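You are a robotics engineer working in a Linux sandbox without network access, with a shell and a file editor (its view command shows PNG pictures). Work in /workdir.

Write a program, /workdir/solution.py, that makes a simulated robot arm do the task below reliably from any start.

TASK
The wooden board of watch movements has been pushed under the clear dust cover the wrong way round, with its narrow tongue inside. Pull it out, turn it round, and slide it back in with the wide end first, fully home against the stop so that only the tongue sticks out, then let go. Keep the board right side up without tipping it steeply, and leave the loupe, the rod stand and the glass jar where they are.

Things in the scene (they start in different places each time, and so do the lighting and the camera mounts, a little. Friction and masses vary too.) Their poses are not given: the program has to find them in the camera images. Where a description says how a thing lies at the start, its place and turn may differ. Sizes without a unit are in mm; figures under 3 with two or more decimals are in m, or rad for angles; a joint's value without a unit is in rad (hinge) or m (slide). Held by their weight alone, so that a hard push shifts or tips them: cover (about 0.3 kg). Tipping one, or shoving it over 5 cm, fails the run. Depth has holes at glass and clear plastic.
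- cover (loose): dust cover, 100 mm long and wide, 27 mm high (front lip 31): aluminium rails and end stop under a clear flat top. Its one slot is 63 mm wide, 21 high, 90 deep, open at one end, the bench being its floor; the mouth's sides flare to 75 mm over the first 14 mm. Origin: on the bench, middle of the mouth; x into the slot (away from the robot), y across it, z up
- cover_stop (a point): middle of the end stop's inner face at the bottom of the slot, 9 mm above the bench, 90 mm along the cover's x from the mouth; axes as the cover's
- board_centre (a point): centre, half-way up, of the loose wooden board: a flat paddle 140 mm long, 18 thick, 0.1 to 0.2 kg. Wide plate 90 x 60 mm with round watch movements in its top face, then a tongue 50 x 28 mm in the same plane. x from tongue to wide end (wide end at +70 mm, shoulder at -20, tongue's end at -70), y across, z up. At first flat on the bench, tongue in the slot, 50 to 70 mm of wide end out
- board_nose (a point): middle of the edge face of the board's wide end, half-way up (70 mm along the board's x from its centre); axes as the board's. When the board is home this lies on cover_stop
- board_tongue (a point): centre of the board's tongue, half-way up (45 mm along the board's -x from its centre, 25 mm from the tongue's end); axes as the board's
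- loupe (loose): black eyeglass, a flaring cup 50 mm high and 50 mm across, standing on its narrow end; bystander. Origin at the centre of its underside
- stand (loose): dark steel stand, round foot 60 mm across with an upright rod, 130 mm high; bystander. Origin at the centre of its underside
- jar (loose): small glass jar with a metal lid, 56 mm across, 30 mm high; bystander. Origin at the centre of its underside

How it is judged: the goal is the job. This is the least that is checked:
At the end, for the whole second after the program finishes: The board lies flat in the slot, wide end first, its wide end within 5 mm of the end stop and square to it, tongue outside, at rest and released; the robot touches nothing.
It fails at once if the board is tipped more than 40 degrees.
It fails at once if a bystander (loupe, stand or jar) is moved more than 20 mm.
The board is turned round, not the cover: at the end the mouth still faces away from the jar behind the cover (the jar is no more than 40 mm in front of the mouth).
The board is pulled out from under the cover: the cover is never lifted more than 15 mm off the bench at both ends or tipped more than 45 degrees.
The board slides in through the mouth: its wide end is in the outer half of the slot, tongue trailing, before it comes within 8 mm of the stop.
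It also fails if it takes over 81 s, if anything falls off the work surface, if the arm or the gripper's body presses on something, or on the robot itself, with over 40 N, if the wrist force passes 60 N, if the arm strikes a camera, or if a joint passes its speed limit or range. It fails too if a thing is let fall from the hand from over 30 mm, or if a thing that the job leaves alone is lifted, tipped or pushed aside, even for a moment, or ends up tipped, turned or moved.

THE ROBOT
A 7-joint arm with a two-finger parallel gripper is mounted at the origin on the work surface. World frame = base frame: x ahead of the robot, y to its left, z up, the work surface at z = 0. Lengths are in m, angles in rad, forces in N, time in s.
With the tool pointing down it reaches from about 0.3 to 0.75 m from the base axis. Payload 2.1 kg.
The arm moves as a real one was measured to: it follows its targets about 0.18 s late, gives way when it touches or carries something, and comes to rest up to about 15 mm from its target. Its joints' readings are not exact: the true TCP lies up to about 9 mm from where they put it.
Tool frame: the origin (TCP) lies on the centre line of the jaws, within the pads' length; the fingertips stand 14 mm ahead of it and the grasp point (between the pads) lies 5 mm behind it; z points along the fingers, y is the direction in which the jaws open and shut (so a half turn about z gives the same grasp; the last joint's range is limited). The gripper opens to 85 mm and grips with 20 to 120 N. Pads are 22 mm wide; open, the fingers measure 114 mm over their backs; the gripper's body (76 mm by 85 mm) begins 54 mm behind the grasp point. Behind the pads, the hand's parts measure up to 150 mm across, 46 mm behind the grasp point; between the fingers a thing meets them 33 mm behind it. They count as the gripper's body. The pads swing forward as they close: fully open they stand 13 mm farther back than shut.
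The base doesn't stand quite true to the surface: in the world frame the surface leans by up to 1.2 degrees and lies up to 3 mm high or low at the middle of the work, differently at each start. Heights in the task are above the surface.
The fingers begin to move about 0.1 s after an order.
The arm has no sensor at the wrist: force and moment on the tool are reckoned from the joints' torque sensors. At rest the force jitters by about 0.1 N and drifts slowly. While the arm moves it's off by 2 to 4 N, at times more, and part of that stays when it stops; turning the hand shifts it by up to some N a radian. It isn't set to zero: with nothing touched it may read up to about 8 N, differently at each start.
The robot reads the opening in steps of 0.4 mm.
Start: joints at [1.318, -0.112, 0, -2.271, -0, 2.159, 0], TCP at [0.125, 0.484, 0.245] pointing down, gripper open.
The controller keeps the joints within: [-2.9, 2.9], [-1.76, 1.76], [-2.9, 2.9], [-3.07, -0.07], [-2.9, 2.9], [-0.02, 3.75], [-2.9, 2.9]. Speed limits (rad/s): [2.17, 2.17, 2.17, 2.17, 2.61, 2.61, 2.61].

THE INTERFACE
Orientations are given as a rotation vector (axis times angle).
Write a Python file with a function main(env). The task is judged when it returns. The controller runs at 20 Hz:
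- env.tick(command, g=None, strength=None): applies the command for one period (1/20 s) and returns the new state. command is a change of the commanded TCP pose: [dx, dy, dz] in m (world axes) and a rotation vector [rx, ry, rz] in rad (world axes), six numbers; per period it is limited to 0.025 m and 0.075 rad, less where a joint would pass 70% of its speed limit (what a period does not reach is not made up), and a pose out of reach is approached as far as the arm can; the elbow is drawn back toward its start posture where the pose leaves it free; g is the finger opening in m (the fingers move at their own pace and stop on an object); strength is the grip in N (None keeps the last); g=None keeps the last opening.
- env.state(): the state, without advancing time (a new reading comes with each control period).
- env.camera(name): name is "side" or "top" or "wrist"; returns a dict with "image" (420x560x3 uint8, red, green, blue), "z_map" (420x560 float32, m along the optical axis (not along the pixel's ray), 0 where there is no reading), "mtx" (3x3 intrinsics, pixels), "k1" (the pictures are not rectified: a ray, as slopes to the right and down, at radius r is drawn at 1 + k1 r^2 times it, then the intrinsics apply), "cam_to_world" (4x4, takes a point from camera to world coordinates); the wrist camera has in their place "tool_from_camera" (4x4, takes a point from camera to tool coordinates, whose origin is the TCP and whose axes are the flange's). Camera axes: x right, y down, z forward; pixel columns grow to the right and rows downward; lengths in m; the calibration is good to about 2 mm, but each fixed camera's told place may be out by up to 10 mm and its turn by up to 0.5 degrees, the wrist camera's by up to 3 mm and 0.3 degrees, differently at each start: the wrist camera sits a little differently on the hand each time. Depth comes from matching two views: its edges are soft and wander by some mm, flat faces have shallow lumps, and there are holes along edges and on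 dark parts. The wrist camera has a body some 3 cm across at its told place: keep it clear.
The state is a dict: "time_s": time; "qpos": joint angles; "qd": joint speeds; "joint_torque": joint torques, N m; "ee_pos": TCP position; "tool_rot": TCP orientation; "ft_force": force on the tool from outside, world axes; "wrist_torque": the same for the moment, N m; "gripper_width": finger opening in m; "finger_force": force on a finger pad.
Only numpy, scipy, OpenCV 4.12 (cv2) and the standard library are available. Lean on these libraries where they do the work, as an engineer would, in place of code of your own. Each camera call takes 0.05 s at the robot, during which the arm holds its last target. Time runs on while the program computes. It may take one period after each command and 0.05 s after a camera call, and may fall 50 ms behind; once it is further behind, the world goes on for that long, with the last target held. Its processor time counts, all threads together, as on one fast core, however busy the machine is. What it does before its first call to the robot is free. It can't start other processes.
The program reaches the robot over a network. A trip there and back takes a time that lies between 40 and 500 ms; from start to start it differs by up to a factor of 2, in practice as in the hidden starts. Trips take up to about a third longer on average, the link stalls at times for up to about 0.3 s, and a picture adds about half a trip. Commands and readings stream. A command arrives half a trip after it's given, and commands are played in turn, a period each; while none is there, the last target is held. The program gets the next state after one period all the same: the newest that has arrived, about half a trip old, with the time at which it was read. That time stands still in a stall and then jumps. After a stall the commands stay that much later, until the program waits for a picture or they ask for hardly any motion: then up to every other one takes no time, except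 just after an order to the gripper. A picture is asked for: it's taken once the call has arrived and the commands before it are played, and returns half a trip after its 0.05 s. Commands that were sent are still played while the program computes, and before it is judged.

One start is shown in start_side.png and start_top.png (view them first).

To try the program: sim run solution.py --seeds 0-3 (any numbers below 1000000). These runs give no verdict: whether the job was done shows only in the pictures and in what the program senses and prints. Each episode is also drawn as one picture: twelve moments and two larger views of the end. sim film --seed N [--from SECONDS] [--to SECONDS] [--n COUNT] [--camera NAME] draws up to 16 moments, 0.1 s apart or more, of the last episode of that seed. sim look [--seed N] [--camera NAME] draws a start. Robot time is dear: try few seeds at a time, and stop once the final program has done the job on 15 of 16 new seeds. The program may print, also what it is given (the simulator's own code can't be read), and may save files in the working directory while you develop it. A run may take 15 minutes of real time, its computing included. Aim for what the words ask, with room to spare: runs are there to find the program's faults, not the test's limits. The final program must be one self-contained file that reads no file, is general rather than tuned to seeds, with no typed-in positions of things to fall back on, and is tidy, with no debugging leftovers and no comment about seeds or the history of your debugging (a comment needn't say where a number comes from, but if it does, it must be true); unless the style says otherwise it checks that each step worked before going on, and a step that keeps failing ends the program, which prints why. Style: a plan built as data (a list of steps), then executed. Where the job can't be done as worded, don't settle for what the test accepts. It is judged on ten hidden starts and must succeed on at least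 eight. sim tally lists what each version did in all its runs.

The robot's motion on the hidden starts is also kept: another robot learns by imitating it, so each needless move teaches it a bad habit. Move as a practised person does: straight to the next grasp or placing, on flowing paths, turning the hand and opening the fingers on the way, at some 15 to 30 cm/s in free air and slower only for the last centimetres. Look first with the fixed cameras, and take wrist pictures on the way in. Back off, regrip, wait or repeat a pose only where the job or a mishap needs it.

View /workdir/start_side.png

View /workdir/start_top.png

```bash
cd /workdir; ls -la; sim --help; sim run --help; sim look --help; sim film --help; nproc; python3 -V
```

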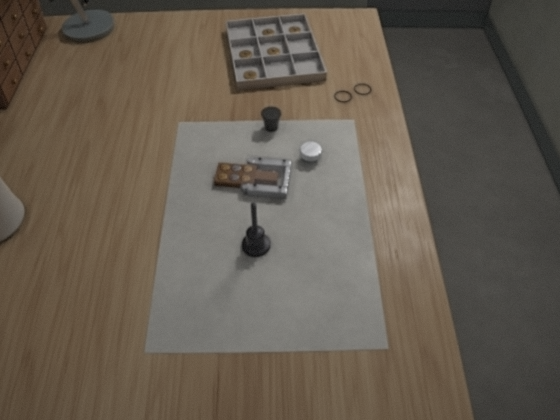

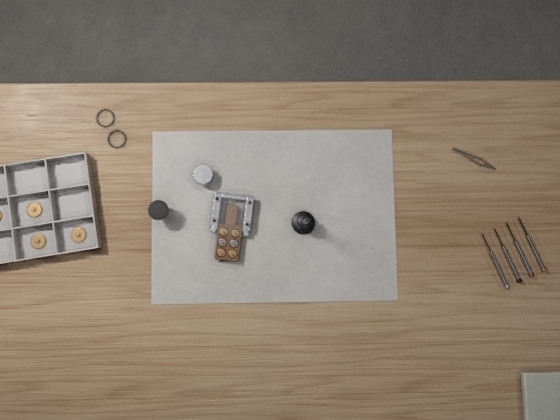

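```text
total 540
drwxr-xr-x  3 agent agent   4096 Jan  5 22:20 .
drwxr-xr-x 23 root  root    4096 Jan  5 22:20 ..
drwxr-xr-x  2 agent agent   4096 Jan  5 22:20 pics
-rw-r--r--  1 agent agent 269872 Jan  1  1970 start_side.png
-rw-r--r--  1 agent agent 267266 Jan  1  1970 start_top.png
usage: sim [-h] {run,look,film,tally} ...

positional arguments:
  {run,look,film,tally}

options:
  -h, --help            show this help message and exit
usage: sim run [-h] [--seeds SEEDS] [--film] program

positional arguments:
  program

options:
  -h, --help     show this help message and exit
  --seeds SEEDS
  --film
usage: sim look [-h] [--seed SEED] [--camera CAMERA]

options:
  -h, --help       show this help message and exit
  --seed SEED
  --camera CAMERA
usage: sim film [-h] [--seed SEED] [--from START] [--to STOP] [--n N]
                [--camera CAMERA]

options:
  -h, --help       show this help message and exit
  --seed SEED
  --from START
  --to STOP
  --n N
  --camera CAMERA
4
Python 3.13.15
```

```bash
cd /workdir; mkdir -p data; cat > grab.py <<'E'
import numpy as np, pickle, time
def main(env):
    d={'s':env.state()}
    for n in ('top','side','wrist'):
        d[n]=env.camera(n); print(n, env.state()['time_s'])
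    k=int(abs(d['top']['cam_to_world'][0,3])*1e7)%100000
    pickle.dump(d,open('/workdir/data/g_%d.pkl'%k,'wb'))
    print(k)
    np.set_printoptions(precision=4,suppress=True)
    print(d['s'])
    for n in ('top','side','wrist'):
        print({a:b for a,b in d[n].items() if a not in('image','z_map')})
E
sim run grab.py --seeds 0-5 | head -150; ls data pics; python3 -c "import cv2,scipy,matplotlib"
```

```text
seed 0: ran (2.04 s)
  peaks (forces smoothed over 0.04 s; joint_speed as a share of its limit): {'wrist_N': 0.03, 'joint_speed': 0.0}
  printed:
    top 0.1917
    side 0.4333
    wrist 0.675
    95397
    {'time_s': 0.0, 'qpos': array([ 1.318 , -0.1092,  0.    , -2.2705, -0.    ,  2.1593,  0.    ]), 'qd': array([-0.0011, -0.0001, -0.0007, -0.    ,  0.0004,  0.0017,  0.0002]), 'joint_torque': array([  1.0315, -29.4486,   0.8786,  23.4057,   1.0096,   1.9199,
            -0.1261]), 'ee_pos': array([0.125 , 0.484 , 0.2443]), 'tool_rot': array([ 2.4828,  1.9229, -0.0026]), 'ft_force': array([ 2.7674,  3.4196, -5.6066]), 'wrist_torque': array([ 0.4508, -0.7196, -0.2174]), 'finger_force': 0.0, 'gripper_width': 0.085355}
    {'mtx': array([[464.4514,   0.    , 276.1625],
           [  0.    , 464.4514, 208.2585],
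           [  0.    ,   0.    ,   1.    ]]), 'k1': 0.004339250786852411, 'cam_to_world': array([[-0.0102, -0.9958,  0.0915,  0.5295],
           [-0.9999,  0.011 ,  0.0084, -0.0189],
           [-0.0093, -0.0914, -0.9958,  1.1803],
           [ 0.    ,  0.    ,  0.    ,  1.    ]])}
    {'mtx': array([[562.8648,   0.    , 284.1749],
           [  0.    , 562.8648, 198.8875],
           [  0.    ,   0.    ,   1.    ]]), 'k1': -0.13599044668894666, 'cam_to_world': array([[ 0.9997, -0.0157,  0.0159,  0.6125],
           [-0.0223, -0.7446,  0.6672, -0.765 ],
           [ 0.0014, -0.6674, -0.7447,  0.8871],
           [ 0.    ,  0.    ,  0.    ,  1.    ]])}
    {'mtx': array([[460.4868,   0.    , 273.8675],
           [  0.    , 460.4868, 220.0126],
           [  0.    ,   0.    ,   1.    ]]), 'k1': -0.13527719252842577, 'tool_from_camera': array([[ 0.001 ,  0.9584,  0.2853, -0.0724],
           [-1.    ,  0.0013, -0.0006, -0.013 ],
           [-0.001 , -0.2853,  0.9584, -0.1288],
           [ 0.    ,  0.    ,  0.    ,  1.    ]])}
seed 1: ran (2.11 s)
  peaks (forces smoothed over 0.04 s; joint_speed as a share of its limit): {'wrist_N': 0.05, 'joint_speed': 0.0}
  printed:
    top 0.1917
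    side 0.475
    wrist 0.725
    56226
    {'time_s': 0.0, 'qpos': array([ 1.318 , -0.1092,  0.    , -2.2705,  0.    ,  2.1593, -0.    ]), 'qd': array([-0.0007,  0.0001,  0.0013,  0.0003,  0.0005,  0.0009,  0.0003]), 'joint_torque': array([  0.3206, -27.2266,   0.208 ,  24.6913,   0.5201,   3.3627,
            -0.1084]), 'ee_pos': array([0.125 , 0.484 , 0.2443]), 'tool_rot': array([ 2.4828,  1.9229, -0.0025]), 'ft_force': array([-0.0155, -4.6142, -1.4823]), 'wrist_torque': array([-0.2271,  0.0591, -0.1979]), 'finger_force': 0.0, 'gripper_width': 0.085355}
    {'mtx': array([[464.4514,   0.    , 276.1625],
           [  0.    , 464.4514, 208.2585],
           [  0.    ,   0.    ,   1.    ]]), 'k1': 0.004339250786852411, 'cam_to_world': array([[-0.0204, -0.9962,  0.0843,  0.5256],
           [-0.9998,  0.0205,  0.001 ,  0.0073],
           [-0.0028, -0.0842, -0.9964,  1.1979],
           [ 0.    ,  0.    ,  0.    ,  1.    ]])}
    {'mtx': array([[562.8648,   0.    , 284.1749],
           [  0.    , 562.8648, 198.8875],
           [  0.    ,   0.    ,   1.    ]]), 'k1': -0.13599044668894666, 'cam_to_world': array([[ 0.9981, -0.0621,  0.0043,  0.6266],
           [-0.0501, -0.7604,  0.6476, -0.7399],
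           [-0.0369, -0.6465, -0.762 ,  0.9097],
           [ 0.    ,  0.    ,  0.    ,  1.    ]])}
    {'mtx': array([[460.4868,   0.    , 273.8675],
           [  0.    , 460.4868, 220.0126],
           [  0.    ,   0.    ,   1.    ]]), 'k1': -0.13527719252842577, 'tool_from_camera': array([[ 0.001 ,  0.9584,  0.2853, -0.0724],
           [-1.    ,  0.0013, -0.0006, -0.013 ],
           [-0.001 , -0.2853,  0.9584, -0.1288],
           [ 0.    ,  0.    ,  0.    ,  1.    ]])}
seed 2: ran (1.89 s)
  peaks (forces smoothed over 0.04 s; joint_speed as a share of its limit): {'wrist_N': 0.03, 'joint_speed': 0.0}
  printed:
    top 0.15
    side 0.3417
    wrist 0.5417
    63178
    {'time_s': 0.0, 'qpos': array([ 1.318 , -0.1092,  0.    , -2.2705, -0.    ,  2.1593,  0.    ]), 'qd': array([ 0.0007,  0.0007,  0.0008, -0.0008,  0.0007,  0.    , -0.    ]), 'joint_torque': array([  0.0144, -29.5388,  -0.0497,  24.9085,   0.2168,   2.9271,
             0.0203]), 'ee_pos': array([0.125 , 0.484 , 0.2443]), 'tool_rot': array([ 2.4828,  1.9229, -0.0025]), 'ft_force': array([-0.2239, -0.6449, -5.1718]), 'wrist_torque': array([ 0.1649,  0.3681, -0.0544]), 'finger_force': 0.0, 'gripper_width': 0.085355}
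    {'mtx': array([[464.4514,   0.    , 276.1625],
           [  0.    , 464.4514, 208.2585],
           [  0.    ,   0.    ,   1.    ]]), 'k1': 0.004339250786852411, 'cam_to_world': array([[ 0.0114, -0.9948,  0.1016,  0.5163],
           [-0.9999, -0.0125, -0.0102,  0.0038],
           [ 0.0114, -0.1014, -0.9948,  1.2068],
           [ 0.    ,  0.    ,  0.    ,  1.    ]])}
    {'mtx': array([[562.8648,   0.    , 284.1749],
           [  0.    , 562.8648, 198.8875],
           [  0.    ,   0.    ,   1.    ]]), 'k1': -0.13599044668894666, 'cam_to_world': array([[ 0.999 , -0.0238,  0.0381,  0.6064],
           [-0.0427, -0.7664,  0.6409, -0.7482],
           [ 0.0139, -0.6419, -0.7667,  0.9209],
           [ 0.    ,  0.    ,  0.    ,  1.    ]])}
    {'mtx': array([[460.4868,   0.    , 273.8675],
           [  0.    , 460.4868, 220.0126],
           [  0.    ,   0.    ,   1.    ]]), 'k1': -0.13527719252842577, 'tool_from_camera': array([[ 0.001 ,  0.9584,  0.2853, -0.0724],
           [-1.    ,  0.0013, -0.0006, -0.013 ],
           [-0.001 , -0.2853,  0.9584, -0.1288],
           [ 0.    ,  0.    ,  0.    ,  1.    ]])}
seed 3: ran (2.03 s)
  peaks (forces smoothed over 0.04 s; joint_speed as a share of its limit): {'wrist_N': 0.08, 'joint_speed': 0.0}
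  printed:
    top 0.1833
    side 0.425
    wrist 0.675
    2950
    {'time_s': 0.0, 'qpos': array([ 1.318 , -0.1092, -0.    , -2.2705,  0.    ,  2.1593,  0.    ]), 'qd': array([-0.0001,  0.0006, -0.0004, -0.0002,  0.0001, -0.0008,  0.0002]), 'joint_torque': array([  1.403 , -25.9223,   1.3229,  21.0883,   0.7257,   2.0016,
             0.0343]), 'ee_pos': array([0.125 , 0.484 , 0.2443]), 'tool_rot': array([ 2.4828,  1.9229, -0.0026]), 'ft_force': array([2.0258, 0.891 , 1.9454]), 'wrist_torque': array([ 0.1259, -0.168 , -0.0606]), 'finger_force': 0.0, 'gripper_width': 0.085355}
    {'mtx': array([[464.4514,   0.    , 276.1625],
           [  0.    , 464.4514, 208.2585],
           [  0.    ,   0.    ,   1.    ]]), 'k1': 0.004339250786852411, 'cam_to_world': array([[ 0.0237, -0.996 ,  0.0867,  0.5103],
           [-0.9997, -0.0226,  0.0136, -0.0021],
           [-0.0116, -0.087 , -0.9961,  1.2011],
           [ 0.    ,  0.    ,  0.    ,  1.    ]])}
    {'mtx': array([[562.8648,   0.    , 284.1749],
           [  0.    , 562.8648, 198.8875],
           [  0.    ,   0.    ,   1.    ]]), 'k1': -0.13599044668894666, 'cam_to_world': array([[ 0.999 , -0.0082,  0.0432,  0.5739],
           [-0.0343, -0.76  ,  0.649 , -0.7326],
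           [ 0.0275, -0.6498, -0.7596,  0.8881],
           [ 0.    ,  0.    ,  0.    ,  1.    ]])}
    {'mtx': array([[460.4868,   0.    , 273.8675],
           [  0.    , 460.4868, 220.0126],
           [  0.    ,   0.    ,   1.    ]]), 'k1': -0.13527719252842577, 'tool_from_camera': array([[ 0.001 ,  0.9584,  0.2853, -0.0724],
           [-1.    ,  0.0013, -0.0006, -0.013 ],
           [-0.001 , -0.2853,  0.9584, -0.1288],
           [ 0.    ,  0.    ,  0.    ,  1.    ]])}
seed 4: ran (2.23 s)
  peaks (forces smoothed over 0.04 s; joint_speed as a share of its limit): {'wrist_N': 0.05, 'joint_speed': 0.0}
  printed:
    top 0.2333
    side 0.5333
    wrist 0.8333
    32378
    {'time_s': 0.0, 'qpos': array([ 1.318 , -0.1092,  0.    , -2.2705,  0.    ,  2.1593, -0.    ]), 'qd': array([-0.0002, -0.0008, -0.0001,  0.    ,  0.0004, -0.0003,  0.0001]), 'joint_torque': array([ -2.7153, -27.4054,  -2.7778,  24.3292,  -0.5834,   3.3105,
            -0.2898]), 'ee_pos': array([0.125 , 0.484 , 0.2443]), 'tool_rot': array([ 2.4828,  1.9229, -0.0025]), 'ft_force': array([-6.0614, -1.3249, -1.3633]), 'wrist_torque': array([-0.1186,  0.9399, -0.354 ]), 'finger_force': 0.0, 'gripper_width': 0.085355}
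    {'mtx': array([[464.4514,   0.    , 276.1625],
           [  0.    , 464.4514, 208.2585],
           [  0.    ,   0.    ,   1.    ]]), 'k1': 0.004339250786852411, 'cam_to_world': array([[ 0.0104, -0.9955,  0.0942,  0.5232],
           [-0.9998, -0.0091,  0.015 , -0.0027],
           [-0.014 , -0.0943, -0.9954,  1.1999],
           [ 0.    ,  0.    ,  0.    ,  1.    ]])}
    {'mtx': array([[562.8648,   0.    , 284.1749],
           [  0.    , 562.8648, 198.8875],
           [  0.    ,   0.    ,   1.    ]]), 'k1': -0.13599044668894666, 'cam_to_world': array([[ 0.9995,  0.0118, -0.0295,  0.6375],
           [ 0.0281, -0.7593,  0.6501, -0.7672],
           [-0.0147, -0.6506, -0.7593,  0.929 ],
           [ 0.    ,  0.    ,  0.    ,  1.    ]])}
    {'mtx': array([[460.4868,   0.    , 273.8675],
           [  0.    , 460.4868, 220.0126],
           [  0.    ,   0.    ,   1.    ]]), 'k1': -0.13527719252842577, 'tool_from_camera': array([[ 0.001 ,  0.9584,  0.2853, -0.0724],
           [-1.    ,  0.0013, -0.0006, -0.013 ],
           [-0.001 , -0.2853,  0.9584, -0.1288],
           [ 0.    ,  0.    ,  0.    ,  1.    ]])}
seed 5: ran (2.18 s)
  peaks (forces smoothed over 0.04 s; joint_speed as a share of its limit): {'wrist_N': 0.04, 'joint_speed': 0.0}
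  printed:
    top 0.225
    side 0.5167
    wrist 0.7917
    731
    {'time_s': 0.0, 'qpos': array([ 1.318 , -0.1092,  0.    , -2.2706,  0.    ,  2.1592, -0.    ]), 'qd': array([-0.0005, -0.0012,  0.0002, -0.0006,  0.0002, -0.0013, -0.0006]), 'joint_torque': array([ -0.3862, -28.367 ,  -0.5394,  24.7687,   1.3865,   3.9115,
             0.828 ]), 'ee_pos': array([0.125 , 0.484 , 0.2443]), 'tool_rot': array([ 2.4828,  1.9229, -0.0026]), 'ft_force': array([-0.0076, -3.7346, -1.0159]), 'wrist_torque': array([-1.0587, -0.1956,  0.7348]), 'finger_force': 0.0, 'gripper_width': 0.085355}
    {'mtx': array([[464.4514,   0.    , 276.1625],
           [  0.    , 464.4514, 208.2585],
           [  0.    ,   0.    ,   1.    ]]), 'k1': 0.004339250786852411, 'cam_to_world': array([[-0.0188, -0.9961,  0.0868,  0.5201],
           [-0.9998,  0.0187, -0.0017, -0.0044],
           [ 0.    , -0.0868, -0.9962,  1.1847],
           [ 0.    ,  0.    ,  0.    ,  1.    ]])}
data:
g_2950.pkl
g_32378.pkl
g_56226.pkl
g_63178.pkl
g_731.pkl
g_95397.pkl

pics:
Traceback (most recent call last):
  File "<string>", line 1, in <module>
    import cv2,scipy,matplotlib
ModuleNotFoundError: No module named 'matplotlib'
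```

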